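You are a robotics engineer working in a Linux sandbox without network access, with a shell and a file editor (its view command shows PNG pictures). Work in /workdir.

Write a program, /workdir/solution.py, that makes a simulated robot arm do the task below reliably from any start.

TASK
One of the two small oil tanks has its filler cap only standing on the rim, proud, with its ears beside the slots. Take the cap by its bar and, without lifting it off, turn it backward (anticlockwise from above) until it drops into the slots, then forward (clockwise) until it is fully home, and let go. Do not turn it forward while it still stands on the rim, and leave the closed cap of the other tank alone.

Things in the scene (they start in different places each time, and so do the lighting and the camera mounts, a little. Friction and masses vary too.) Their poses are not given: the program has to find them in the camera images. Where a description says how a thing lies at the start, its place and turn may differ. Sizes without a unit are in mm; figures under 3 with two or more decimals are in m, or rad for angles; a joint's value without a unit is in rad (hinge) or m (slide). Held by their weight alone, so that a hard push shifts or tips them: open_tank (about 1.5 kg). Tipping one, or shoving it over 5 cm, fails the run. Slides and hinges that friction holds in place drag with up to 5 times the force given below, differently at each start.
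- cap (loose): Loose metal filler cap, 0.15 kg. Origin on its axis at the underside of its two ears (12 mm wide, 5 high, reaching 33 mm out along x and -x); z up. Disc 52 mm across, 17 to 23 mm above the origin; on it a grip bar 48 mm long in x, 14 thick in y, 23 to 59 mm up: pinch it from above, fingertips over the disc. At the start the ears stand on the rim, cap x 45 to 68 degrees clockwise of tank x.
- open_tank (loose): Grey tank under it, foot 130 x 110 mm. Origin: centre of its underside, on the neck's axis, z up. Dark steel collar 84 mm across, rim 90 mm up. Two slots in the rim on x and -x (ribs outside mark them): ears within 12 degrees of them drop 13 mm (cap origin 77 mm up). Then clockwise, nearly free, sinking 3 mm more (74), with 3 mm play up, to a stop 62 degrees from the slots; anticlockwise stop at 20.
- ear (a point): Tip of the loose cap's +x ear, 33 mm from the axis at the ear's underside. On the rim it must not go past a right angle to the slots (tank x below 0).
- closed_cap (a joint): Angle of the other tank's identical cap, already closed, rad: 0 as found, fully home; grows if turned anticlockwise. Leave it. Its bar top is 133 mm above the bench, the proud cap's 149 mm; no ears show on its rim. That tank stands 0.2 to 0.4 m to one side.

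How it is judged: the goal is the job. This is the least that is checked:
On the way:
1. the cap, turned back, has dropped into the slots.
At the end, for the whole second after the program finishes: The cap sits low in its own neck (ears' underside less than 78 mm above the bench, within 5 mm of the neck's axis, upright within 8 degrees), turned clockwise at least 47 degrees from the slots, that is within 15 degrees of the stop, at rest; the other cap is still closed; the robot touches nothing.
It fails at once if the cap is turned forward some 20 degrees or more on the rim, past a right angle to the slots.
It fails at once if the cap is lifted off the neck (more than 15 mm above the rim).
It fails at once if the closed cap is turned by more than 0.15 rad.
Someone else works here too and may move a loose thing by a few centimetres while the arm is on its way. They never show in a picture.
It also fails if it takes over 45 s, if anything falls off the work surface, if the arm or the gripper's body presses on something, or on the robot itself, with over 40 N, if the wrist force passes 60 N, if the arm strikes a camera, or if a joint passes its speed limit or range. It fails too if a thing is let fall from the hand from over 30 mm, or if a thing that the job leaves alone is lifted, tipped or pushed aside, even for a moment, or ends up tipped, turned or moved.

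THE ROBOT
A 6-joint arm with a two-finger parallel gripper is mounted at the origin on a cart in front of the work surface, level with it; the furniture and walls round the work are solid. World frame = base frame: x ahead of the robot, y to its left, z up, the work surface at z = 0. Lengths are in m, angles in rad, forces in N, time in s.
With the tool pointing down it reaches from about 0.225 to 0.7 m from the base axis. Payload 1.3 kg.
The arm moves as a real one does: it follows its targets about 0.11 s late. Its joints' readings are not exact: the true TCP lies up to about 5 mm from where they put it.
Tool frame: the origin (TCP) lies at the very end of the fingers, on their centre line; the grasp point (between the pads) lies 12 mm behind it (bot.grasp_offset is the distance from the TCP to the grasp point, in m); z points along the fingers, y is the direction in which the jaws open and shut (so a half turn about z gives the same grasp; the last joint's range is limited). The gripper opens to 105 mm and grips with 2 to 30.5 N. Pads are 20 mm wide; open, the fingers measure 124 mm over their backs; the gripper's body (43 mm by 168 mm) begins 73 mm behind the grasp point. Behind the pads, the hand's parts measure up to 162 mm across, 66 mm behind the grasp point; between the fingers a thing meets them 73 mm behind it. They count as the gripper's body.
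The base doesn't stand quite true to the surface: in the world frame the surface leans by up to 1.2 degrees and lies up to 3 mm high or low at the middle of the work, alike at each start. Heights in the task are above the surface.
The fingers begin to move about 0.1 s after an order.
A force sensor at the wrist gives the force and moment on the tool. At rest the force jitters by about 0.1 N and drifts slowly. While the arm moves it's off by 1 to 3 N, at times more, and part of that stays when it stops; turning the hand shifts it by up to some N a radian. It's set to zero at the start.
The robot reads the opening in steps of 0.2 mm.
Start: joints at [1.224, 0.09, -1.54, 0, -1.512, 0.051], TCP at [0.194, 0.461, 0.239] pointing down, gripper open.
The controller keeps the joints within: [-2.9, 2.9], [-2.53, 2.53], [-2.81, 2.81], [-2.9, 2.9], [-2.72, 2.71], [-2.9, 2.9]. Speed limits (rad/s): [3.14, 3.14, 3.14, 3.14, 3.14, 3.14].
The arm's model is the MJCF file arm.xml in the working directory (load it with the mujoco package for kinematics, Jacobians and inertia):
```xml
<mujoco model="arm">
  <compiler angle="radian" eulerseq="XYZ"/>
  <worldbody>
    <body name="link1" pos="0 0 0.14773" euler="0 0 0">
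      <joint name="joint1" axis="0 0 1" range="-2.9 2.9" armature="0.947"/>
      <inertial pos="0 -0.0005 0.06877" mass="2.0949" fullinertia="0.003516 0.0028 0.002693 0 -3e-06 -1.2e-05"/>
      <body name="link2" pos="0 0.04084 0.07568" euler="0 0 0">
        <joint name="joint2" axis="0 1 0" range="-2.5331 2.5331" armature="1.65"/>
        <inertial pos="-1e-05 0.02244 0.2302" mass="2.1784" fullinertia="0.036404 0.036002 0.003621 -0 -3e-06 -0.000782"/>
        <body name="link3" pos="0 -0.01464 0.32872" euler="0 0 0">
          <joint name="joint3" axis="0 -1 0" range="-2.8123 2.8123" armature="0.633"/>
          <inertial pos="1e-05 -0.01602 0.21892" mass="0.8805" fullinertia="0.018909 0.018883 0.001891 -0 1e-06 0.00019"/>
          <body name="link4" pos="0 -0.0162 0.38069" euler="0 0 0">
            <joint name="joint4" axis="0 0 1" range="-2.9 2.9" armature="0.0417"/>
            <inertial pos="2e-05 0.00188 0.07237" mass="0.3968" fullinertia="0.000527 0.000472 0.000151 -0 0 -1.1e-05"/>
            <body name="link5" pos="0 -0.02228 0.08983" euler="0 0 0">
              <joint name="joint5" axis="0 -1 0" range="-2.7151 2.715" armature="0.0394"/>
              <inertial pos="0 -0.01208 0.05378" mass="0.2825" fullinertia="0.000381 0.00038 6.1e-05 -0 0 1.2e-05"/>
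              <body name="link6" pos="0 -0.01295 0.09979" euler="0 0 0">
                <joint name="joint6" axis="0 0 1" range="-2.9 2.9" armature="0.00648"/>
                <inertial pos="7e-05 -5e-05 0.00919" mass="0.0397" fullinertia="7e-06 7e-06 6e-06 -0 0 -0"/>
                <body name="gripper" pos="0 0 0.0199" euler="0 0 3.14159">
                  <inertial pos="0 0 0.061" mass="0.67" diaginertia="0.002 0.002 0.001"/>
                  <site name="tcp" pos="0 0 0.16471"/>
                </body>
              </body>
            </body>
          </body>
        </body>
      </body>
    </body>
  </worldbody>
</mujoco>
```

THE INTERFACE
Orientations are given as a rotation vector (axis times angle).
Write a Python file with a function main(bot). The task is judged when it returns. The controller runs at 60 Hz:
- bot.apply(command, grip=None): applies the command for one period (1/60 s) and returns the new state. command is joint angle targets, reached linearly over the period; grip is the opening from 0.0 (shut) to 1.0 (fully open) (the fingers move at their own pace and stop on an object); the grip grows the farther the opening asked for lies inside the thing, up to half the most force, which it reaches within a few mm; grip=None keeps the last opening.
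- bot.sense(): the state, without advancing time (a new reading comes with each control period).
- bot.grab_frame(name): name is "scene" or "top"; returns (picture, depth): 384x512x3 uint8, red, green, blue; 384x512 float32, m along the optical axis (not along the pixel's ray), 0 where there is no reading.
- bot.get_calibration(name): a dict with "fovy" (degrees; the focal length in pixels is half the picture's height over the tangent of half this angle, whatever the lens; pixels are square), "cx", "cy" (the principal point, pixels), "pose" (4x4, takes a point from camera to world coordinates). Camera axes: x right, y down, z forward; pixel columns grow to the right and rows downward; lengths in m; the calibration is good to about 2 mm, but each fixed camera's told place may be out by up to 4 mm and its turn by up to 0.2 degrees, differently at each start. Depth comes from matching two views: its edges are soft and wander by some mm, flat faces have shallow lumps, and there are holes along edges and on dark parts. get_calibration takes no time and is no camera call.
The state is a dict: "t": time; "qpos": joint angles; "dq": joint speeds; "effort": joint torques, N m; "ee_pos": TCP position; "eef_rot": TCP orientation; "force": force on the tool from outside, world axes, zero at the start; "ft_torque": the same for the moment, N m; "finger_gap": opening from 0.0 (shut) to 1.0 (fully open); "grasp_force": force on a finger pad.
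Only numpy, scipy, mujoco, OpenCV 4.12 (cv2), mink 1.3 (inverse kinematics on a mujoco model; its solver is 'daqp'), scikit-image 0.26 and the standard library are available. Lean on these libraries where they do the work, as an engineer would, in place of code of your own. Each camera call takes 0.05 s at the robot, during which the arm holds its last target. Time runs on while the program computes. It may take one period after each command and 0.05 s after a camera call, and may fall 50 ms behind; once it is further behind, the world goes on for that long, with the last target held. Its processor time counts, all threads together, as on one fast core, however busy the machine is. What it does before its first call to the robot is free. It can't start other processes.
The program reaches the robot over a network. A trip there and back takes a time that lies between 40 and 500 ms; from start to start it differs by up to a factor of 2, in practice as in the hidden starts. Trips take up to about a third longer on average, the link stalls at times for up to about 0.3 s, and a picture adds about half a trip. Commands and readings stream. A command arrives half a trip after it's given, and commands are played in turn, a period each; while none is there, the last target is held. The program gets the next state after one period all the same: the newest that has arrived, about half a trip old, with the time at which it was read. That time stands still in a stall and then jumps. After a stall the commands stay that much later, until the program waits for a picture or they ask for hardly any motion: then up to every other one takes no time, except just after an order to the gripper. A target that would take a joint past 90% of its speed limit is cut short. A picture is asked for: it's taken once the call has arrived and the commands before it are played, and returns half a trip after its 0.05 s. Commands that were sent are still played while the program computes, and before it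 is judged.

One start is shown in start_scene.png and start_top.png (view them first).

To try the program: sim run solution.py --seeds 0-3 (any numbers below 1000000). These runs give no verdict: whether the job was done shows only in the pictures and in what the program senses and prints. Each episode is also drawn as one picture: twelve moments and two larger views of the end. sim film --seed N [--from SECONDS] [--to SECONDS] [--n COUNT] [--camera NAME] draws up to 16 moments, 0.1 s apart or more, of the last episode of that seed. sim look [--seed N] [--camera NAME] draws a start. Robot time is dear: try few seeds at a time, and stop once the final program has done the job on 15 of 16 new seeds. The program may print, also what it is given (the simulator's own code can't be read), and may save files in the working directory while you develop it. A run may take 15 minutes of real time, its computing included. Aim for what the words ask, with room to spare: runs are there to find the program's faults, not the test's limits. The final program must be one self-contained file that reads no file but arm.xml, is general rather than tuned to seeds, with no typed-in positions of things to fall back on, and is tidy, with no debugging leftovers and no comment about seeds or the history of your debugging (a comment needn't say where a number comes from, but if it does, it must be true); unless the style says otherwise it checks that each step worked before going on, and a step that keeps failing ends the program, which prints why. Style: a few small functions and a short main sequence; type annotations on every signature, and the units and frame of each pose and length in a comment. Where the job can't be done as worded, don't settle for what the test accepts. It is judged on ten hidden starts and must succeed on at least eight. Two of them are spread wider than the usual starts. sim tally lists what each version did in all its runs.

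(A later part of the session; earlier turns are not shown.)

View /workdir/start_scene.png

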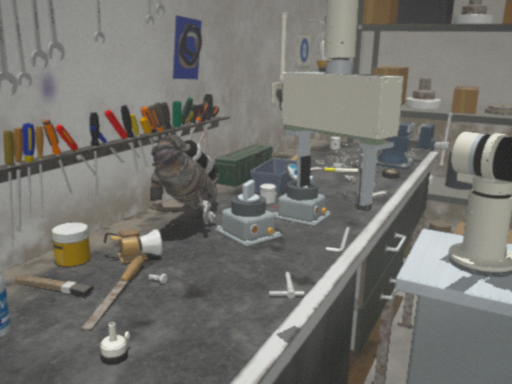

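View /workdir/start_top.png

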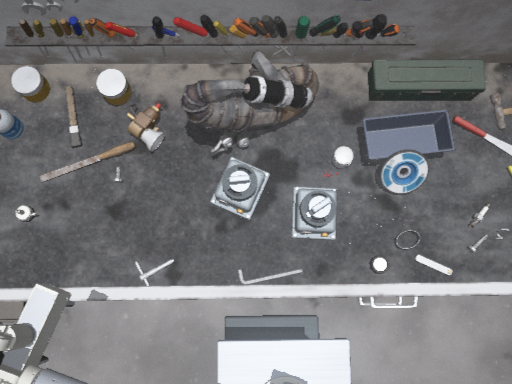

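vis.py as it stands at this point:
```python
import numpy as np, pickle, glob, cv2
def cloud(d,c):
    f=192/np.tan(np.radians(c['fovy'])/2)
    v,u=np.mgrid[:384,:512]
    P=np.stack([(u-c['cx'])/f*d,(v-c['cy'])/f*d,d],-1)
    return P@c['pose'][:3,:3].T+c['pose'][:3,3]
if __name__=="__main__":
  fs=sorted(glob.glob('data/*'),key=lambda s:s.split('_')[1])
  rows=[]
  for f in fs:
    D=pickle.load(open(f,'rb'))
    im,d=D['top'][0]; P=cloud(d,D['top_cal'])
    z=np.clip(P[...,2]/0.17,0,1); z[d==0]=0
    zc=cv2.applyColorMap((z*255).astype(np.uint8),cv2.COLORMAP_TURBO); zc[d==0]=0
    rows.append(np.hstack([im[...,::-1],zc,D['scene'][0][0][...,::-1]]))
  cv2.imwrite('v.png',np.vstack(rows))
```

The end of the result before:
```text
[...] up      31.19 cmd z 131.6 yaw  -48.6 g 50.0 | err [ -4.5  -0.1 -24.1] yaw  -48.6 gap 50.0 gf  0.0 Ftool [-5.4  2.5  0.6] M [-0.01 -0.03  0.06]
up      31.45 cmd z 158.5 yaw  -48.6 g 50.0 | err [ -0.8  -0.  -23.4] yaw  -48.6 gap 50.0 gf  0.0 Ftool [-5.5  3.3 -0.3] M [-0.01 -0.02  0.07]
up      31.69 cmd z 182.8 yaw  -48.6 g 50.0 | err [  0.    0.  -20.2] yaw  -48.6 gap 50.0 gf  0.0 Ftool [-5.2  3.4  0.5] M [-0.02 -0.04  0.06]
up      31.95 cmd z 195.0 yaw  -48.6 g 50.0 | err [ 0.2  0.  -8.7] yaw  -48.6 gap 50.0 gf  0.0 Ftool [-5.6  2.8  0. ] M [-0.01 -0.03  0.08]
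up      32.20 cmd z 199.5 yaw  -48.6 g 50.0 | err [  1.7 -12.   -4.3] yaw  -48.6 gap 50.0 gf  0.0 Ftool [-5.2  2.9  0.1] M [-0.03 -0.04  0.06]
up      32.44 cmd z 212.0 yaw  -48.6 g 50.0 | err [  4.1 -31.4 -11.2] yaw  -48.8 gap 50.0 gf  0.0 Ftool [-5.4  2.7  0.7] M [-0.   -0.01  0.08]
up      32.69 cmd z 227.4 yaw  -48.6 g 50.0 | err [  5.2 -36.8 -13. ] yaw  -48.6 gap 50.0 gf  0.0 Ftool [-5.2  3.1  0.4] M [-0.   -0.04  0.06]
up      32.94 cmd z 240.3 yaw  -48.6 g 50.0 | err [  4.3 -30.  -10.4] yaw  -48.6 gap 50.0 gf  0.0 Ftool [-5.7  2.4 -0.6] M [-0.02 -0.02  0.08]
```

```bash
cd /workdir; cat > vis4.py <<'E'
from vis import *
rows=[]
def proj(p,c):
    f=192/np.tan(np.radians(c['fovy'])/2); q=c['pose'][:3,:3].T@(p-c['pose'][:3,3]); return int(q[0]/q[2]*f+c['cx']),int(q[1]/q[2]*f+c['cy'])
for f,p in (('exp_502.pkl',[.502,.174,.15]),('exp_437.pkl',[.437,-.015,.15])):
    D=pickle.load(open(f,'rb')); r=[];r2=[];r3=[]
    for tag,n,im,d,s in D['shots']:
        c=D['cal'][n]; u,v=proj(np.array(p),c)
        if n=='scene' and tag in('hover','down','pinch','lower'):
            dd=np.clip((d-np.linalg.norm(c['pose'][:3,3]-p))/.2+.5,0,1); zc=cv2.applyColorMap((dd*255).astype(np.uint8),cv2.COLORMAP_TURBO); zc[d==0]=0
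            for a,rr in((im[...,::-1],r),(zc,r2)): rr.append(cv2.resize(a[v-50:v+50,u-50:u+50],None,fx=4,fy=4,interpolation=cv2.INTER_NEAREST))
        if n=='top' and tag!='down':
            r3.append(cv2.resize(im[v-50:v+50,u-50:u+50,::-1],None,fx=4,fy=4,interpolation=cv2.INTER_NEAREST))
    cv2.imwrite(f[:-4]+'.png',np.vstack([np.hstack(x) for x in (r,r2,r3)]))
E
python3 vis4.py
```

View /workdir/exp_502.png

View /workdir/exp_437.png

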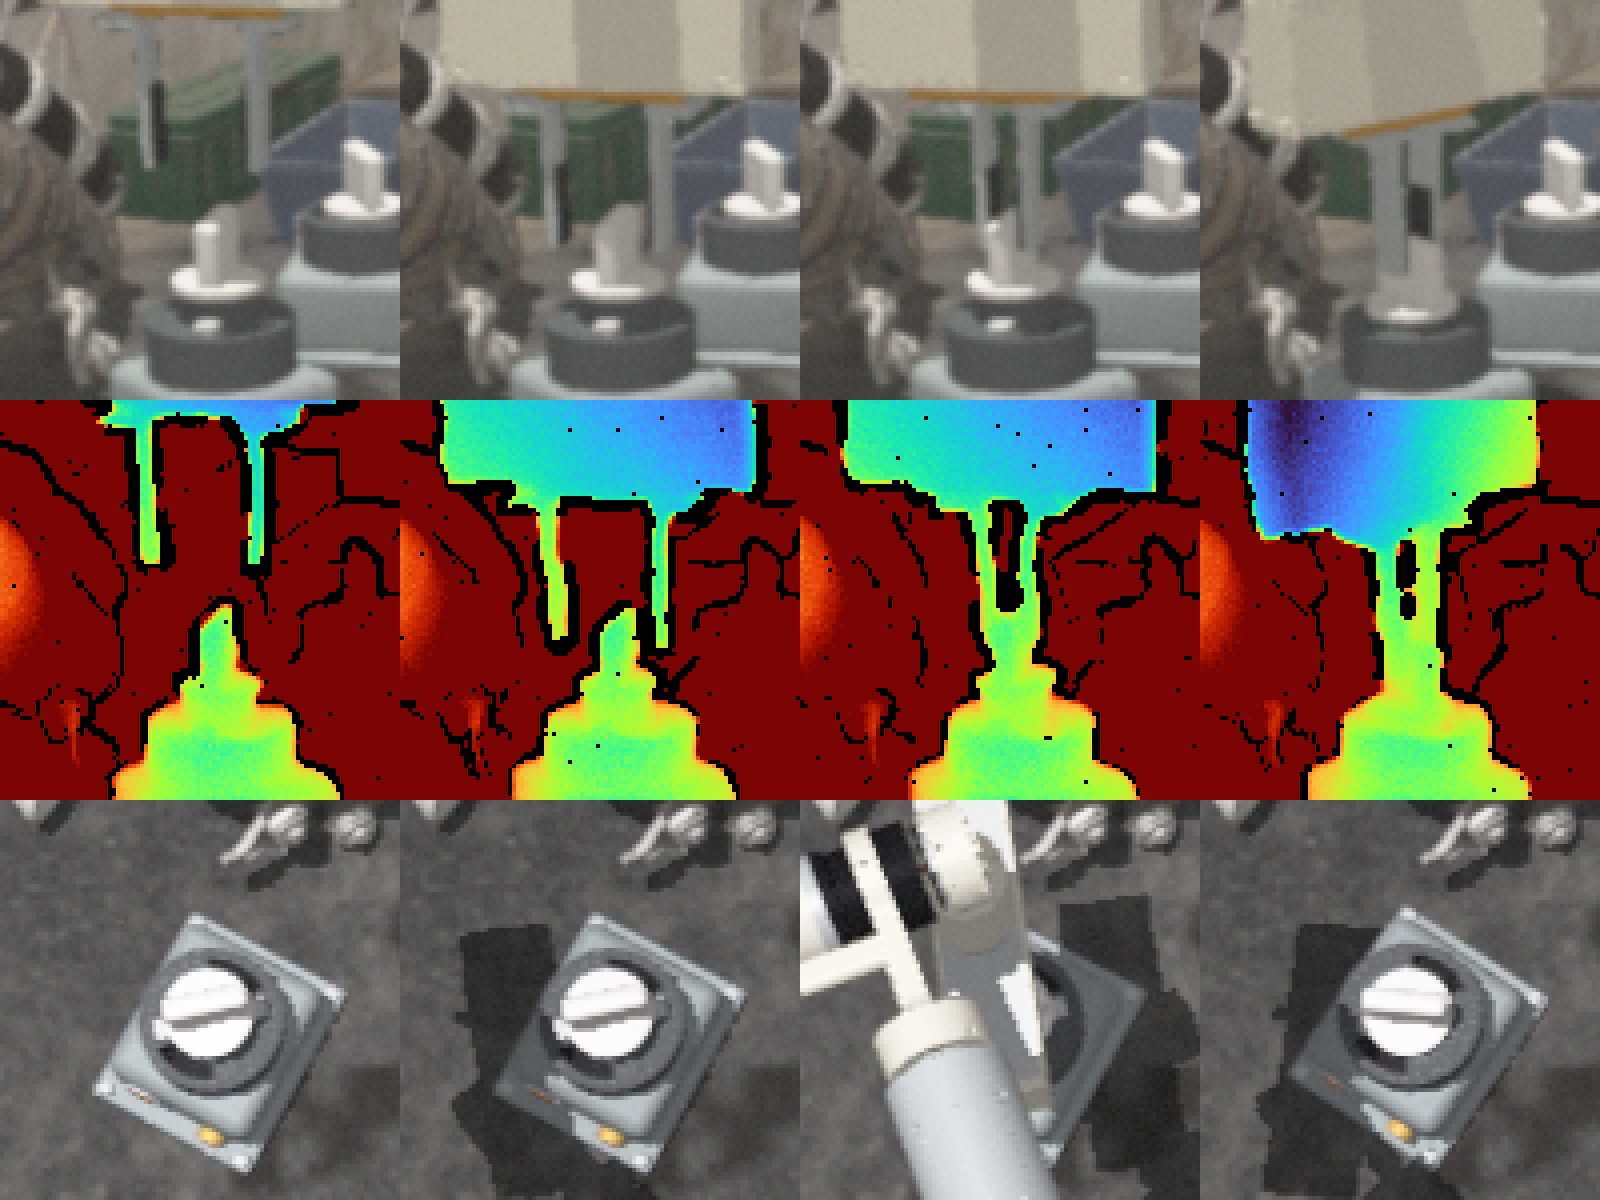

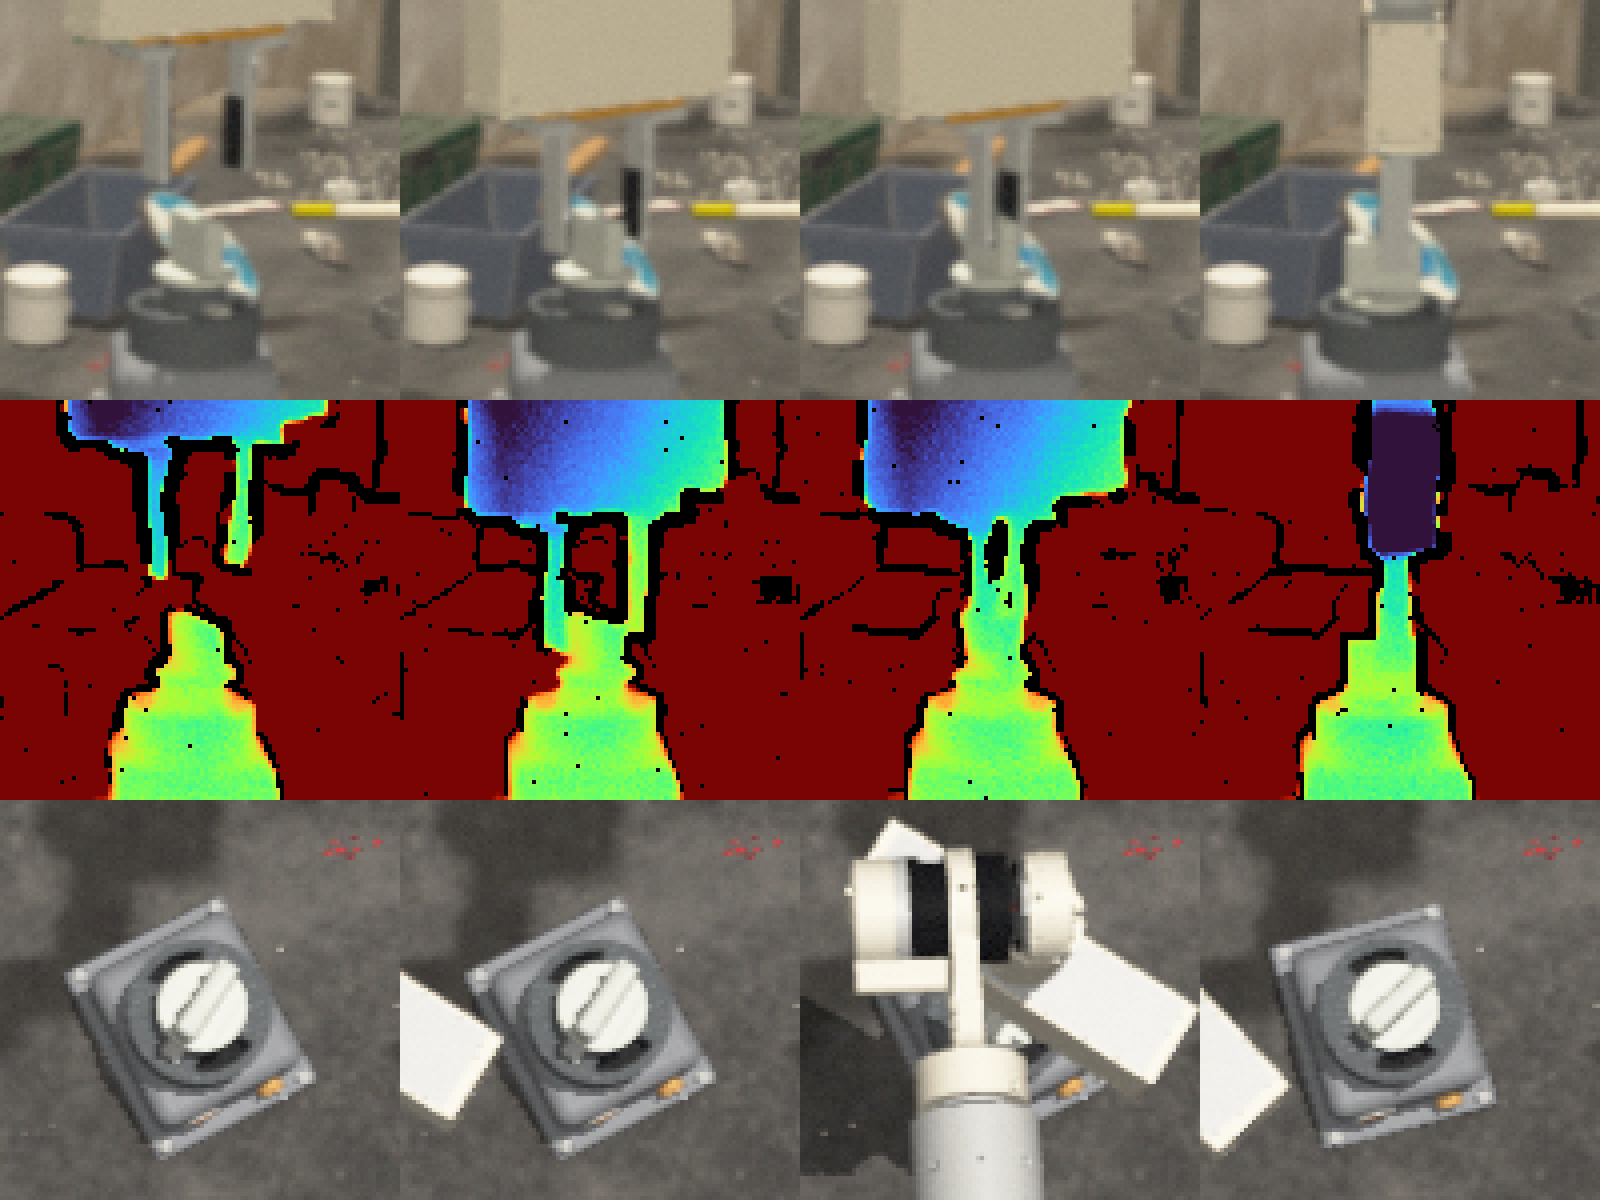

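```bash
cd /workdir; cat > fit1.py <<'E'
from vis import *
from scipy.optimize import least_squares
from scipy.spatial.transform import Rotation as Rot
import time
np.set_printoptions(suppress=True,linewidth=200,precision=1)
def plane(P):
    Q=P[(abs(P[...,2])<0.02)&(P[...,0]>0.3)&(P[...,0]<0.75)&(abs(P[...,1])<0.45)]
    A=np.c_[Q[:,:2],np.ones(len(Q))]; k=np.ones(len(Q),bool)
    for t in (0.008,0.005,0.004,0.004):
        c=np.linalg.lstsq(A[k],Q[k,2],rcond=None)[0]; k=abs(A@c-Q[:,2])<t
    R=Rot.align_vectors([[-c[0],-c[1],1]],[[0,0,1]])[0].as_matrix()
    return R,np.array([0,0,c[2]])
def prism(P,yaw,hx,hy,r,z0,z1):
    c,s=np.cos(yaw),np.sin(yaw)
    a=abs(c*P[:,0]+s*P[:,1])-hx+r; b=abs(-s*P[:,0]+c*P[:,1])-hy+r
    d=np.hypot(np.maximum(a,0),np.maximum(b,0))+np.minimum(np.maximum(a,b),0)-r
    e=np.maximum(z0-P[:,2],P[:,2]-z1)
    return np.hypot(np.maximum(d,0),np.maximum(e,0))+np.minimum(np.maximum(d,e),0)
def res(p,P,dims=(.053,.049,.006,.057)):
    Q=P-p[:3]
    if len(p)>6: dims=p[6:10]
    return np.min([prism(Q,p[3],*dims[:3],-.1,dims[3]),prism(Q,0,.042,.042,.042,0,.09),prism(Q,0,.026,.026,.026,0,p[5]+.023),prism(Q,p[4],.024,.007,.003,0,p[5]+.059)],0)
def fit(P,p0,**k):
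    P=P[(np.hypot(*(P[:,:2]-p0[:2]).T)<.085)&(P[:,2]>.02)&(P[:,2]<.16)]
    xs=np.r_[1,1,1,20,40,1,np.ones(len(p0)-6)]*1e-3
    return least_squares(res,p0,args=(P,),loss='soft_l1',f_scale=.002,x_scale=xs,ftol=1e-4,**k)
def show(p): return (p*np.r_[1e3,1e3,1e3,57.3,57.3,np.ones(len(p)-5)*1e3])
if __name__=='__main__':
  fs=sorted(glob.glob('data/*'),key=lambda s:s.split('_')[1])
  ini=[[(.502,.173,-28,-80,.09),(.513,-.043,13,-46,.074)],[(.509,.23,-15,-79,.074),(.437,-.015,28,-32,.09)],[(.538,.216,-22,-80,.09),(.566,-.11,-10,-75,.074)],[(.452,.134,-6,-69,.074),(.384,-.183,4,-51,.09)]]
  for f,ii in zip(fs,ini):
    D=pickle.load(open(f,'rb')); R,o=plane(cloud(D['top'][0][1],D['top_cal']))
    for x,y,a,b,h in ii:
      print()
      for cam in('top','scene'):
        Ps=[(cloud(d,D[cam+'_cal'])[d>0]-o)@R for _,d in D[cam]]
        p0=np.array([x,y,0,np.radians(a),np.radians(b),h])
        for P in Ps:
            t=time.time(); r=fit(P,p0); print(cam,show(r.x),round(np.mean(abs(r.fun))*1e3,2),len(r.fun),round(time.time()-t,3))
        print('     dims',show(fit(np.vstack(Ps),np.r_[r.x,.053,.049,.006,.057]).x))
E
OMP_NUM_THREADS=1 python3 fit1.py
```

```text

top [508.7 174.7   0.4 -27.4 -84.   91.7] 2.51 1864 0.023
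top [508.4 174.5   1.  -26.4 -76.9  91.2] 2.55 1876 0.021
top [508.4 174.1   1.5 -27.  -83.2  90.3] 2.58 1887 0.027
     dims [508.3 174.3  -0.8 -27.  -81.6  92.8  52.   47.9  -8.4  60.4]
scene [501.2 168.9  -1.5 -29.7 -74.7  89.6] 2.07 2145 0.023
scene [500.7 169.1  -1.4 -27.8 -74.5  88.1] 1.95 2113 0.027
scene [501.  168.8  -1.7 -28.2 -78.9  89. ] 2.11 2140 0.02
     dims [501.7 169.1  -2.7 -28.7 -73.2  90.2  54.   48.6  15.7  59.5]

top [518.8 -46.2  -0.4  13.7 -46.2  72.7] 2.65 1813 0.021
top [519.  -46.   -0.8  13.1 -48.6  74. ] 2.51 1813 0.022
top [518.6 -46.   -0.6  13.6 -46.1  73.4] 2.58 1842 0.022
     dims [518.4 -45.4  -3.   13.3 -46.8  75.7  52.   46.9   8.1  62.2]
scene [511.9 -50.2  -3.1  15.4 -53.9  72. ] 2.24 1248 0.019
scene [512.1 -49.9  -3.2  15.6 -55.5  72.3] 2.22 1271 0.02
scene [511.8 -50.8  -2.7  13.5 -48.7  72.7] 2.32 1262 0.018
     dims [511.4 -50.   -4.2  14.5 -50.6  73.5  51.8  48.2  14.4  59.7]

top [512.8 229.7  -0.2 -14.8 -81.7  74. ] 2.56 1933 0.024
top [512.4 229.4  -1.  -16.4 -76.8  74.5] 2.47 1910 0.021
top [512.6 229.7  -0.8 -14.3 -78.5  74.2] 2.63 1956 0.019
     dims [512.7 229.5  -2.7 -15.  -79.4  76.4  53.2  48.8  14.8  61.8]
scene [518.3 224.4  -3.7 -15.6 -79.4  72.9] 1.68 2120 0.024
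scene [518.1 224.7  -2.9 -15.3 -76.6  72.8] 1.67 2084 0.022
scene [518.1 224.9  -3.9 -16.1 -80.2  72.9] 1.79 2093 0.025
     dims [518.  225.3  -4.5 -15.7 -79.2  73.9  52.3  48.1  12.1  59.1]

top [443.1 -16.9   0.4  26.7 -32.9  90.5] 2.52 1899 0.019
top [443.  -17.9  -0.1  28.  -32.4  91. ] 2.45 1864 0.018
top [443.1 -17.5  -0.   26.4 -32.6  89.9] 2.51 1882 0.019
     dims [442.8 -17.3  -1.7  26.9 -32.9  92.3  52.7  47.2  13.3  60.6]
scene [449.7 -22.3  -3.   27.4 -41.9  88.9] 2.26 1415 0.02
scene [448.9 -22.3  -3.   26.8 -44.5  89.4] 2.27 1425 0.026
scene [449.5 -22.4  -3.1  26.3 -42.7  89.3] 2.74 1443 0.016
     dims [449.  -21.7  -4.4  26.9 -43.3  90.3  50.1  48.   10.5  59.8]

top [544.5 215.9   0.7 -24.6 -80.6  89.1] 2.41 1777 0.025
top [543.8 215.7   0.4 -25.  -82.2  89.7] 2.53 1763 0.02
top [543.4 217.1   0.3 -22.7 -80.1  90. ] 2.42 1795 0.023
     dims [543.8 215.9  -1.1 -23.6 -80.3  91.1  52.4  48.1  12.3  60.3]
scene [539.7 219.6  -9.1 -22.2 -81.3  88.6] 1.99 2088 0.023
scene [540.3 219.2  -8.7 -22.  -78.6  89.1] 1.95 2093 0.017
scene [540.  219.7  -9.  -22.6 -78.6  88.9] 2.05 2084 0.022
     dims [540.1 219.9 -10.3 -22.4 -79.2  90.3  52.8  48.2  11.2  59.7]

top [ 571.4 -113.7    0.3  -13.3  -77.7   75.3] 2.68 1828 0.021
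top [ 571.4 -115.1    0.   -13.8  -79.2   74.1] 2.58 1804 0.02
top [ 571.2 -113.6   -0.6  -13.1  -73.6   74.7] 2.5 1822 0.019
     dims [ 571.6 -114.1   -1.6  -13.7  -76.6   76.4   53.2   48.1   10.7   60.9]
scene [ 567.2 -110.9  -11.1  -15.4  -76.3   72.8] 2.31 1070 0.017
scene [ 567.8 -110.6  -11.3  -13.5  -67.8   72.6] 2.2 1077 0.019
scene [ 567.6 -109.9  -11.9  -13.3  -67.9   72.8] 2.16 1090 0.015
     dims [ 567.2 -110.   -11.9  -14.   -70.7   73.1   52.4   48.6   15.3   57.9]

top [455.7 133.2  -0.4 -10.8 -66.8  74.1] 2.56 1821 0.025
top [456.3 133.8   0.5  -8.4 -68.6  74. ] 2.62 1799 0.026
top [456.1 133.9  -0.2  -9.2 -67.5  74.3] 2.54 1803 0.021
     dims [456.  133.3  -2.2  -8.9 -67.6  76.3  52.7  47.3  13.6  61.6]
scene [458.7 135.8   6.5  -8.2 -75.5  73.6] 1.72 2082 0.037
scene [458.7 135.3   7.   -7.7 -79.1  73.9] 2.0 2089 0.039
scene [458.1 135.3   7.5  -8.8 -61.3  73.2] 1.74 2099 0.026
     dims [458.6 136.2   5.7  -8.2 -75.2  74.7  52.9  47.8  10.7  59.6]

top [ 388.2 -188.6    1.3    5.   -49.7   89.9] 2.37 1875 0.021
top [ 387.9 -188.9    1.     3.7  -52.9   90.3] 2.4 1863 0.02
top [ 388.  -188.3    0.6    4.6  -51.2   90.2] 2.4 1855 0.019
     dims [ 387.9 -188.1   -0.3    4.4  -51.4   91.4   52.    47.4   13.6   59.9]
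scene [ 391.4 -182.5    6.     4.3  -60.8   87.2] 2.71 1396 0.023
scene [ 391.  -183.3    6.3    4.6  -62.2   88.4] 2.7 1408 0.017
scene [ 392.2 -182.3    6.2    6.4  -54.    85.7] 2.64 1369 0.022
     dims [ 390.7 -182.4    4.2    5.5  -62.    89.    51.6   48.7   16.4   61.2]
```

```bash
cd /workdir; cat > fit2.py <<'E'
from fit1 import *
def hres(o,H,dims=(.0215,.084,.002)):
    if len(o)>2: dims=(*o[2:4],.002)
    return prism(H-[o[0],o[1],0],0,*dims,-1,1)
for f,ii in(('exp_502.pkl',(.508,.173,-28,-80,.09)),('exp_437.pkl',(.443,-.015,28,-32,.09))):
    D=pickle.load(open(f,'rb')); R,o=plane(cloud(D['shots'][0][3],D['cal']['top']))
    x,y,a,b,h=ii; p0=np.array([x,y,0,np.radians(a),np.radians(b),h])
    for tag,n,im,d,s in D['shots']:
        W=cloud(d,D['cal'][n])[d>0]; P=(W-o)@R
        r=fit(P[P[:,2]<(.16 if tag in('start','view','hover','end') else .1)],p0,); print(tag,n,show(r.x),round(np.mean(abs(r.fun))*1e3,2),end=' ')
        if n=='top': print(); continue
        Rh=Rot.from_rotvec(s['eef_rot']).as_matrix(); H=(W-s['ee_pos'])@Rh
        k=(abs(H[:,0])<.045)&(abs(H[:,1])<.11)
        if tag=='down': print(np.histogram(-H[k&(abs(H[:,1])>.06),2],np.arange(.06,.2,.005))[0])
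        H=H[k&(H[:,2]<-.095)&(H[:,2]>-.145)]
        q=least_squares(hres,[0,0],args=(H,),loss='soft_l1',f_scale=.002,x_scale=1e-3)
        q2=least_squares(hres,[0,0,.0215,.084],args=(H,),loss='soft_l1',f_scale=.002,x_scale=1e-3)
        off=Rh@np.r_[q.x,0]
        cap=(r.x[:3]+[0,0,.13])@R.T+o
        print('hand off world',off[:2]*1e3,len(H),round(np.mean(abs(q.fun))*1e3,2),'dims',q2.x*1e3,' cap-hand in tool',((cap-s['ee_pos']-off)@Rh*1e3)[:2])
E
OMP_NUM_THREADS=1 python3 fit2.py
```

```text
start top [508.7 174.7   0.4 -27.3 -84.2  91.7] 2.51 
start scene [501.5 169.   -0.9 -27.  -79.   87.1] 2.03 hand off world [-3.3 -3.5] 4790 0.83 dims [-8.7  2.2 25.7 87.9]  cap-hand in tool [-145.1  395.9]
view top [508.3 174.8   0.4 -27.9 -79.8  90.9] 2.59 
view scene [501.5 169.2  -1.7 -27.6 -74.1  88.5] 2.01 hand off world [-1.9 -4.3] 2696 1.19 dims [ 9.5  1.6 27.1 85.1]  cap-hand in tool [141.2   3.5]
hover top [507.4 175.8   1.4 -26.2 -90.8 300. ] 3.27 
hover scene [501.1 168.9  -2.2 -29.4 -74.3  88. ] 2.21 hand off world [-2.  -4.8] 1888 1.45 dims [ 8.5  2.5 25.6 84.3]  cap-hand in tool [-0.5  1.8]
down top [506.  177.    3.6 -25.3 -80.   90. ] 2.94 
down scene [501.2 169.2  -1.5 -28.4 -80.   90. ] 1.99 [ 0  0  1  0  2  8 21 50 54 63 61 54 67 52 51 70 48 63 56 64 66  2  0  0  0  0  0  0]
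hand off world [-0.2 -4.3] 1807 1.58 dims [ 5.  -4.8 22.3 89.7]  cap-hand in tool [-0.7  3.6]
pinch scene [ 501.1  169.6   -0.5  -28.1  -80.  -455.6] 2.08 hand off world [-0.6 -4.5] 1791 1.55 dims [ 3.5  2.7 20.6 82.5]  cap-hand in tool [-1.3  2.9]
back scene [501.1 168.8  -1.7 -28.5 -80.   90. ] 1.98 hand off world [-0.7 -3.6] 1688 1.3 dims [ 2.4  4.2 23.1 84.6]  cap-hand in tool [-2.4  2.1]
lower scene [503.5 169.8  -1.2 -27.7 -90.   57.5] 1.93 hand off world [-0.8 -4.1] 1673 1.54 dims [ 1.9  6.7 22.5 86.8]  cap-hand in tool [-1.6  0.8]
end top [511.5 176.2   0.8 -34.4 -97.5  74.5] 2.65 
end scene [504.4 170.3  -1.9 -32.9 -91.2  71.6] 1.75 hand off world [-2.  -4.2] 2459 1.2 dims [ 8.9 -0.7 26.  86.4]  cap-hand in tool [135.8 -36.1]
start top [443.1 -16.9   0.4  26.7 -32.9  90.4] 2.52 
start scene [449.5 -21.8  -3.4  26.7 -46.6  88.8] 2.29 hand off world [ 1.6 -0.4] 4826 0.84 dims [-3.5  5.4 25.3 87.8]  cap-hand in tool [-346.2  418.7]
view top [443.3 -17.7   0.9  26.8 -32.   89.9] 2.62 
view scene [449.6 -22.6  -3.3  26.7 -34.6  87.9] 2.33 hand off world [3.6 0.3] 1907 1.45 dims [ 7.8  3.3 26.5 89.6]  cap-hand in tool [103.7 109. ]
hover top [442.8 -14.2   2.9  21.    7.7 119.5] 6.6 
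hover scene [449.  -22.4  -3.   26.  -33.5  87.7] 2.35 hand off world [4.2 1.6] 1396 1.66 dims [ 4.   3.3 22.9 91. ]  cap-hand in tool [9.1 5.1]
down top [440.1 -17.5  -0.4  -9.9 -32.   90. ] 5.3 
down scene [450.4 -22.2  -3.   26.1 -29.6  74.1] 2.11 [ 0  0  0  0  0 20 29 52 53 46 51 48 52 47 48 49 45 53 52 58 10  0  0  0  0  0  0  0]
hand off world [3.2 0.5] 1344 1.7 dims [ 9.   3.7 28.1 89.9]  cap-hand in tool [10.3  2.5]
pinch scene [449.6 -22.5  -3.5  26.8 -32.   90. ] 2.09 hand off world [3.8 0.7] 1341 1.61 dims [ 5.7 -1.4 24.5 85.3]  cap-hand in tool [9.6 3.4]
back scene [451.9 -15.4  -3.1  26.5 -32.   90. ] 2.03 hand off world [1.3 0. ] 393 1.81 dims [  2.7  76.6  18.9 160.2]  cap-hand in tool [9.9 4.8]
lower scene [ 452.8  -14.4   -0.9   26.8  -32.  -362.9] 2.43 hand off world [3.1 1.4] 388 2.07 dims [  3.9  52.2  18.1 136.5]  cap-hand in tool [7.5 4. ]
end top [444.7 -12.8  -0.4  13.8 -44.   75. ] 2.68 
end scene [450.5 -17.9  -2.7  14.7 -45.7  73. ] 1.95 hand off world [2.7 0.2] 1997 1.54 dims [ 8.7 -1.6 28.5 84.6]  cap-hand in tool [125.9  73.8]
```

```bash
cd /workdir; cat > solution.py <<'E'
"""Seat the proud filler cap: pinch its bar, turn it back into the slots, then forward to the stop.

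Units are m, rad, N and s. The bench frame is the world frame tilted and raised so that the work
surface is z = 0. A pose is (x, y, z, yaw) in the bench frame, yaw anticlockwise from above. The
hand's pose is that of its TCP, pointing straight at the bench, yaw being that of the tool's x axis.
"""
from collections import deque
from typing import Any, Callable, NamedTuple, TypeVar

import cv2
import mink
import mujoco
import numpy as np
from scipy.optimize import least_squares
from scipy.spatial.transform import Rotation
from scipy.stats import binned_statistic_2d
from skimage.feature import peak_local_max

T = TypeVar("T")
DEG = np.pi / 180
RATE = 60  # control periods per s
REACH = 0.7  # m from the base axis
FULL_GAP = 0.105  # m between the open jaws

# Upright prisms, m in the thing's own frame: half length, half width, corner radius, height of top.
TANK_BODY = (0.0525, 0.048, 0.013, 0.060)
COLLAR = (0.042, 0.042, 0.042, 0.090)
DISC = (0.026, 0.026, 0.026, 0.023)
BAR = (0.024, 0.007, 0.003, 0.059)
HAND_BODY = (0.0215, 0.084, 0.002, 0.160)

RIM_Z, SLOT_Z, HOME_Z = 0.090, 0.077, 0.074  # m, the cap's origin above the bench
STOP_TURN = 62 * DEG  # clockwise from the slots
HOVER_Z = RIM_Z + BAR[3] + 0.030  # m, TCP above the bench, clear of the bar
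GRASP_Z = RIM_Z + BAR[3] - 0.022  # m, TCP above the bench, pads on the bar
OPEN_GAP, PINCH_GAP = 0.050, 0.013  # m between the jaws


class StepFailed(Exception):
    """A step did not do what it should; the message says why."""


class Tank(NamedTuple):
    pose: np.ndarray  # of the tank's origin; its yaw is that of the slots
    cap_z: float  # m, the cap's origin above the bench
    cap_turn: float  # rad, the ears clockwise from the slots


def wrap(angle: float, period: float = 2 * np.pi) -> float:
    """The equivalent angle nearest to zero, rad."""
    return (angle + period / 2) % period - period / 2


def retry(step: Callable[[], T], tries: int = 3) -> T:
    """Run a step until it works; its last failure is passed on."""
    for _ in range(tries - 1):
        try:
            return step()
        except StepFailed as why:
            print(f"Trying again: {why}")
    return step()


# ---------------------------------------------------------------- seeing

def grab_cloud(bot: Any, camera: str, frames: int) -> np.ndarray:
    """Points (n x 3, m, world frame) within the arm's reach, pooled from several depth pictures."""
    cal = bot.get_calibration(camera)
    depth = np.array([bot.grab_frame(camera)[1] for _ in range(frames)])
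    focal = depth.shape[1] / 2 / np.tan(cal["fovy"] * DEG / 2)
    _, row, col = np.nonzero(depth)
    rays = np.c_[(col - cal["cx"]) / focal, (row - cal["cy"]) / focal, np.ones(len(row))]
    points = rays * depth[depth != 0][:, None] @ cal["pose"][:3, :3].T + cal["pose"][:3, 3]
    return points[(points[:, 0] > 0) & (np.hypot(*points[:, :2].T) < REACH + 0.08)]


def fit(distance: Callable[[np.ndarray], np.ndarray], start: np.ndarray) -> tuple[np.ndarray, float]:
    """Parameters that bring a shape onto its points, and the mean distance left (m)."""
    if len(distance(start)) < 100:
        raise StepFailed("too few depth readings on the thing looked for")
    result = least_squares(distance, start, loss="soft_l1", f_scale=0.002, x_scale="jac", ftol=1e-4)
    return result.x, float(np.abs(result.fun).mean())


def find_bench(points: np.ndarray) -> mink.SE3:
    """The bench frame's pose in the world frame, from points in the world frame (m)."""
    flat = points[np.abs(points[:, 2]) < 0.02][::20]
    (slope_x, slope_y, height), _ = fit(lambda p: flat[:, :2] @ p[:2] + p[2] - flat[:, 2], np.zeros(3))
    tilt = mink.SO3.exp(np.array([slope_y, -slope_x, 0.0]))
    return mink.SE3.from_rotation_and_translation(tilt, np.array([0.0, 0.0, height]))


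def to_bench(points: np.ndarray, bench: mink.SE3) -> np.ndarray:
    """World-frame points (m) in the bench frame."""
    return (points - bench.translation()) @ bench.rotation().as_matrix()


def surface_distance(points: np.ndarray, pose: np.ndarray, *prisms: tuple[float, ...]) -> np.ndarray:
    """Signed distance (m) of bench-frame points from bottomless prisms standing together at a pose."""
    local = (points - pose[:3]) @ Rotation.from_euler("z", pose[3]).as_matrix()
    distances = []
    for half_x, half_y, corner, top in prisms:
        x, y = np.abs(local[:, 0]) - half_x + corner, np.abs(local[:, 1]) - half_y + corner
        side = np.hypot(x.clip(0), y.clip(0)) + np.maximum(x, y).clip(max=0) - corner
        above = local[:, 2] - top
        distances.append(np.hypot(side.clip(0), above.clip(0)) + np.maximum(side, above).clip(max=0))
    return np.min(distances, axis=0)


def crop(points: np.ndarray, pose: np.ndarray, radius: float, low: float, high: float) -> np.ndarray:
    """The bench-frame points within a radius of a pose's axis and from low to high above it (m)."""
    local = points - pose[:3]
    return points[(np.hypot(*local[:, :2].T) < radius) & (local[:, 2] > low) & (local[:, 2] < high)]


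def fit_tank(points: np.ndarray, pose: np.ndarray) -> np.ndarray:
    """A tank's pose, refined from a rough one on bench-frame points (m)."""
    for _ in range(2):
        near = crop(points, pose, 0.08, 0.02, RIM_Z + 0.007)
        pose, misfit = fit(lambda p: surface_distance(near, p, TANK_BODY, COLLAR), pose)
    if misfit > 0.0035:
        raise StepFailed("the tank is not where it was expected")
    return pose


def measure_tank(points: np.ndarray, spot: np.ndarray) -> Tank:
    """The tank and its cap near a spot (x, y, m, bench frame), from points seen from above."""
    base = np.r_[spot, 0.0, 0.0]
    bar = crop(points, base, 0.035, RIM_Z + DISC[3] + 0.008, RIM_Z + BAR[3] + 0.012)
    if len(bar) < 50:
        raise StepFailed("no grip bar there")
    along = np.linalg.eigh(np.cov(bar[:, :2].T))[1][:, 1]
    cap = np.r_[bar[:, :2].mean(0), np.percentile(bar[:, 2], 75) - BAR[3], np.arctan2(along[1], along[0])]
    upper = crop(points, cap, 0.030, DISC[3] - 0.006, BAR[3] + 0.012)
    cap, _ = fit(lambda p: surface_distance(upper, p, DISC, BAR), cap)
    # The tank's body is nearly square: the cap's bar tells which pair of sides has the slots.
    pose = fit_tank(points, np.r_[spot, 0.0, cap[3] + STOP_TURN])
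    return Tank(pose, cap[2], wrap(pose[3] - cap[3], np.pi))


def find_tanks(points: np.ndarray) -> list[Tank]:
    """The tanks among bench-frame points (m) seen from above."""
    cell, half = 0.004, 12  # m per cell of the height map; cells from the template's middle to its edge
    xs, ys = np.arange(0, REACH + 0.08, cell), np.arange(-REACH, REACH, cell)
    raised = points[points[:, 2] > 0.02]
    heights = binned_statistic_2d(*raised.T, bins=(xs, ys)).statistic
    heights = cv2.medianBlur(np.nan_to_num(heights).astype(np.float32), 3)
    radius = np.hypot(*np.mgrid[-half:half + 1, -half:half + 1]) * cell
    profile = np.select([radius < BAR[1], radius < DISC[0], radius < COLLAR[0]],
                        [SLOT_Z + BAR[3], RIM_Z + DISC[3], RIM_Z], TANK_BODY[3])
    mismatch = cv2.matchTemplate(heights, profile.astype(np.float32), cv2.TM_SQDIFF)
    tanks = []
    for i, j in peak_local_max(-mismatch, min_distance=20, num_peaks=4, exclude_border=False) + half:
        try:
            tanks.append(measure_tank(points, np.array([xs[i], ys[j]]) + cell / 2))
        except StepFailed:
            continue
    return tanks


# ---------------------------------------------------------------- moving

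class Arm:
    """Moves the hand between poses in the bench frame and keeps the latest wrist readings."""

    def __init__(self, bot: Any, bench: mink.SE3) -> None:
        self.bot, self.bench = bot, bench
        self.kinematics = mink.Configuration(mujoco.MjModel.from_xml_path("arm.xml"))
        self.state = bot.sense()
        self.q = self.state["qpos"].copy()  # joint targets, rad
        self.gap = FULL_GAP  # opening asked for, m
        self.loads = deque(maxlen=RATE)  # upward force (N) and anticlockwise moment (N m) on the tool
        self.start = self.pose()

    def pose(self) -> np.ndarray:
        """The hand's pose according to the joint readings."""
        x_axis = self.bench.rotation().inverse() @ Rotation.from_rotvec(self.state["eef_rot"]).as_matrix()[:, 0]
        return np.r_[to_bench(self.state["ee_pos"], self.bench), np.arctan2(x_axis[1], x_axis[0])]

    def load(self, seconds: float = 0.08) -> np.ndarray:
        """Upward force (N) and anticlockwise moment (N m) on the tool, averaged over the last moments."""
        return np.mean(list(self.loads)[-round(seconds * RATE):], axis=0)

    def solve(self, pose: np.ndarray) -> np.ndarray:
        """Joint angles (rad) that put the hand at a pose."""
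        task = mink.FrameTask("tcp", "site", position_cost=1.0, orientation_cost=0.3)
        down = mink.SO3.from_rpy_radians(np.pi, 0.0, pose[3])
        task.set_target(self.bench @ mink.SE3.from_rotation_and_translation(down, pose[:3]))
        heading = np.arctan2(pose[1], pose[0])
        self.kinematics.update(np.r_[heading, self.q[1:5], np.clip(wrap(heading - pose[3]), -2.8, 2.8)])
        for _ in range(30):
            self.kinematics.integrate_inplace(mink.solve_ik(self.kinematics, [task], 1.0, "daqp", 1e-6), 1.0)
            if np.linalg.norm(task.compute_error(self.kinematics)) < 1e-5:
                return self.kinematics.q.copy()
        raise StepFailed("the pose is out of reach")

    def tick(self) -> None:
        """Send the present targets for one period."""
        self.state = self.bot.apply(self.q, self.gap / FULL_GAP)
        up = self.bench.rotation().as_matrix()[:, 2]
        self.loads.append((self.state["force"] @ up, self.state["ft_torque"] @ up))

    def hold(self, seconds: float) -> None:
        for _ in range(round(seconds * RATE)):
            self.tick()

    def settle(self) -> None:
        """Wait, for a limited time, until the readings show the arm at its target."""
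        for _ in range(RATE):
            self.tick()
            if np.abs(self.state["qpos"] - self.q).max() < 0.002:
                break
        self.hold(0.15)

    def move(self, pose: np.ndarray, seconds: float, until: Callable[[], bool] | None = None) -> bool:
        """Move the hand to a pose. Returns True if it halted early because `until` came true."""
        start, goal = self.q, self.solve(pose)
        phase = np.linspace(0, 1, round(seconds * RATE) + 1)[1:]
        speed = np.clip(np.minimum(phase, 1 - phase) / (0.1 if until else 0.4), 0.02, 1)
        for share in np.cumsum(speed) / speed.sum():
            self.q = start + share * (goal - start)
            self.tick()
            if until and until():
                return True
        for _ in range(RATE // 3 if until else 0):  # the readings trail the commands
            self.tick()
            if until():
                return True
        return False

    def set_gap(self, gap: float, seconds: float) -> None:
        """Bring the jaws steadily to an opening (m) and wait for them."""
        for self.gap in np.linspace(self.gap, gap, round(seconds * RATE)):
            self.tick()
        self.hold(0.6)

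    def look(self, camera: str, frames: int) -> np.ndarray:
        """Bench-frame points (m), taken once the arm is at rest."""
        self.settle()
        return to_bench(grab_cloud(self.bot, camera, frames), self.bench)

    def withdraw(self) -> None:
        """Let go, rise, and go back to the start, where the arm hides nothing from the top camera."""
        here = self.pose()
        if here[2] < HOVER_Z - 0.005:
            self.set_gap(OPEN_GAP, 0.6)
            self.move(np.r_[here[:2], HOVER_Z + 0.01, here[3]], 0.9)
        if np.linalg.norm(here[:2] - self.start[:2]) > 0.01:
            self.move(self.start, 2.2)


# ---------------------------------------------------------------- the job

def find_proud_cap(arm: Arm) -> Tank:
    """The tank whose cap stands on the rim, as the top camera sees it."""
    proud = [t for t in find_tanks(arm.look("top", 3))
             if abs(t.cap_z - RIM_Z) < 0.007 and 30 * DEG < t.cap_turn < 85 * DEG]
    if len(proud) != 1:
        raise StepFailed(f"{len(proud)} proud caps in view instead of one")
    return proud[0]


def sight_tank(arm: Arm, expected: np.ndarray) -> np.ndarray:
    """The pose of the tank under the hand, in the terms of the arm's own readings.

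    The side camera sees both tank and hand, so its errors and the arm's cancel.
    """
    points, hand = arm.look("scene", 2), arm.pose()
    tank = fit_tank(points, expected)
    body = crop(points, hand, 0.11, 0.098, HAND_BODY[3] - 0.015)
    seen, misfit = fit(lambda xy: surface_distance(body, np.r_[xy, hand[2:]], HAND_BODY), hand[:2])
    if misfit > 0.004:
        raise StepFailed("the side camera cannot make out the hand")
    return np.r_[tank[:2] - (seen - hand[:2]), 0.0, tank[3]]


def require_unmoved(before: np.ndarray, after: np.ndarray, tolerance: float) -> None:
    """Fail if two poses of the tank are more than a tolerance (m) or a few degrees apart."""
    if np.linalg.norm(after[:2] - before[:2]) > tolerance or abs(after[3] - before[3]) > 6 * DEG:
        raise StepFailed("the tank has been moved")


def take_cap(arm: Arm) -> np.ndarray:
    """Pinch the proud cap's bar. Returns the hand's pose that puts the ears over the slots."""
    arm.withdraw()
    tank = find_proud_cap(arm)
    # Of the two equal grasps, take the one that keeps the wrist mid-range. The jaws lead the bar
    # a little, so that closing them can only turn the cap backward.
    heading = np.arctan2(tank.pose[1], tank.pose[0])
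    slots = heading + wrap(tank.pose[3] - heading - STOP_TURN / 2, np.pi) + STOP_TURN / 2
    yaw = slots - tank.cap_turn + 4 * DEG
    arm.gap = OPEN_GAP
    arm.move(np.r_[tank.pose[:2], HOVER_Z, yaw], 2.4)

    first = sight_tank(arm, tank.pose)
    require_unmoved(tank.pose, first, 0.018)
    arm.move(np.r_[first[:2], HOVER_Z, yaw], 0.4)
    free = arm.load(0.3)[0]
    if arm.move(np.r_[first[:2], GRASP_Z, yaw], 1.6, lambda: arm.load()[0] - free > 5.0):
        raise StepFailed("the fingers met something on the way down")

    second = sight_tank(arm, first)
    require_unmoved(first, second, 0.007)
    axis = (first + second) / 2
    arm.move(np.r_[axis[:2], GRASP_Z, yaw], 0.3)
    arm.set_gap(PINCH_GAP, 1.5)
    if abs(arm.state["finger_gap"] * FULL_GAP - 2 * BAR[1]) > 0.002 or arm.state["grasp_force"] < 3.0:
        raise StepFailed("the jaws did not close on the bar")
    return np.r_[axis[:2], GRASP_Z, slots + (axis[3] - tank.pose[3]) * 2 / 3]


def drop_into_slots(arm: Arm, slots: np.ndarray) -> np.ndarray:
    """Turn the cap backward, farther each try, until it goes down. Returns `slots` at that height."""
    for turn, seconds in ((-2 * DEG, 2.4), (8 * DEG, 0.7), (18 * DEG, 0.7)):
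        over = slots + [0, 0, 0, turn]
        arm.move(over, seconds)
        arm.settle()
        free = arm.load(0.15)[0]
        landed = arm.move(over - [0, 0, RIM_Z - SLOT_Z + 0.007, 0], 2.4, lambda: arm.load()[0] - free > 3.5)
        height = arm.pose()[2]
        if not landed:
            raise StepFailed("the cap found no bottom in the neck")
        if slots[2] - height > RIM_Z - SLOT_Z - 0.004:
            return np.r_[slots[:2], height, slots[3] + max(turn, 0.0)]
        arm.move(over, 0.3)
    raise StepFailed("the cap does not drop into the slots")


def turn_home(arm: Arm, slots: np.ndarray) -> None:
    """Turn the dropped cap forward until its stop is felt. `slots` is the hand's pose where it dropped."""
    def on_ramp(turn: float) -> np.ndarray:
        """The hand's pose a turn (rad) clockwise from the slots, with the ears just above the ramp."""
        return slots + [0, 0, 0.001 - (SLOT_Z - HOME_Z) * turn / STOP_TURN, -turn]

    arm.move(on_ramp(2 * DEG), 0.3 + abs(wrap(slots[3] - arm.pose()[3])) / (40 * DEG))
    arm.hold(0.4)
    free = arm.load(0.2)[1]
    if not arm.move(on_ramp(STOP_TURN - 8 * DEG), 2.6, lambda: arm.load()[1] - free > 0.09):
        free = arm.load(0.5)[1]
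        if not arm.move(on_ramp(STOP_TURN + 8 * DEG), 3.5, lambda: arm.load()[1] - free > 0.05):
            print("The stop was not felt; the camera has to confirm it.")
    turn = wrap(slots[3] - arm.pose()[3])
    arm.move(on_ramp(turn), 0.2)
    if turn < STOP_TURN - 8 * DEG:
        raise StepFailed(f"the cap sticks {turn / DEG:.0f} degrees from the slots")


def confirm_home(arm: Arm, spot: np.ndarray) -> None:
    """Check from above that the cap near a spot (x, y, m, bench frame) is down and at its stop."""
    tank = measure_tank(arm.look("top", 3), spot)
    found = f"{tank.cap_z * 1000:.0f} mm up, {tank.cap_turn / DEG:.0f} degrees from the slots"
    if abs(tank.cap_z - HOME_Z) > 0.005 or abs(tank.cap_turn - STOP_TURN) > 9 * DEG:
        raise StepFailed(f"the cap does not look home: {found}")
    print(f"The cap is home: {found}.")


def main(bot: Any) -> None:
    arm = Arm(bot, find_bench(grab_cloud(bot, "top", 1)))
    try:
        slots = retry(lambda: take_cap(arm))
        slots = drop_into_slots(arm, slots)
        retry(lambda: turn_home(arm, slots), tries=2)
        arm.withdraw()
        retry(lambda: confirm_home(arm, slots[:2]), tries=2)
    except StepFailed as why:
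        print(f"Stopped: {why}.")
        arm.withdraw()
E
cat > off.py <<'E'
import pickle,glob,time,numpy as np, solution as S
np.set_printoptions(suppress=True,precision=1,linewidth=200)
class B:
    def __init__(s,D): s.D=D; s.i=0
    def get_calibration(s,n): return s.D[n+'_cal']
    def grab_frame(s,n): s.i+=1; return s.D[n][s.i%3]
for f in sorted(glob.glob('data/*'),key=lambda s:s.split('_')[1]):
    b=B(pickle.load(open(f,'rb'))); t=time.time()
    bench=S.find_bench(S.grab_cloud(b,'top',1)); P=S.to_bench(S.grab_cloud(b,'top',3),bench)
    T=S.find_tanks(P); print(f,round(time.time()-t,2),np.degrees(bench.rotation().log()),bench.translation()*1e3)
    Q=S.to_bench(S.grab_cloud(b,'scene',2),bench)
    for k in T:
        n=S.crop(P,k.pose,.08,.02,.097); ps=S.fit_tank(Q,k.pose); m=S.crop(Q,ps,.08,.02,.097)
        hi=P[P[:,2]>.185]; 
        print('  ',k.pose*[1e3,1e3,1e3,57.3],round(k.cap_z*1e3,1),round(k.cap_turn*57.3,1),'misfit %.2f'%(1e3*abs(S.surface_distance(n,k.pose,S.TANK_BODY,S.COLLAR)).mean()),ps*[1e3,1e3,1e3,57.3],'%.2f'%(1e3*abs(S.surface_distance(m,ps,S.TANK_BODY,S.COLLAR)).mean()),'clear',np.sort(np.hypot(*(hi[:,:2]-k.pose[:2]).T))[5].round(3))
E
OMP_NUM_THREADS=1 python3 off.py
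```

```text
data/1799222878319_903.pkl 0.28 [-0.2 -1.2  0. ] [  0.    0.  -13.9]
   [519.  -45.8  -0.5 193.2] 72.4 60.1 misfit 2.83 [511.7 -50.1  -3.3 193.8] 2.22 clear 0.203
   [509.1 174.6  -0.3 153.2] 91.5 54.0 misfit 2.62 [501.  170.   -2.8 150.8] 1.75 clear 0.141
data/1799222878101_905.pkl 0.24 [-0.  -1.2  0. ] [  0.    0.  -13.8]
   [511.9 229.1  -1.  164.9] 73.5 64.0 misfit 2.69 [517.9 225.3  -4.5 164. ] 1.89 clear 0.138
   [442.7 -18.   -1.1 207. ] 90.4 58.9 misfit 2.54 [449.7 -21.4  -4.  206.6] 1.92 clear 0.26
data/1799222877993_908.pkl 0.23 [-0.1 -1.3  0. ] [ 0.   0.  -9.3]
   [ 571.4 -113.8   -0.2  166.5] 74.4 63.6 misfit 2.83 [ 567.3 -109.6  -11.7  165.2] 2.26 clear 0.206
   [543.4 215.9  -0.9 156.2] 89.7 57.0 misfit 2.56 [539.2 220.5 -10.3 157. ] 1.78 clear 0.109
data/1799222878332_909.pkl 0.21 [-0.3 -1.2  0. ] [  0.    0.  -17.1]
   [ 387.8 -188.7   -0.1  184.5] 91.0 54.6 misfit 2.52 [ 391.8 -181.4    4.9  185.6] 2.27 clear 0.385
   [455.9 133.5  -0.4 170.9] 73.8 58.6 misfit 2.76 [458.1 136.4   5.8 171.8] 1.77 clear 0.198
```

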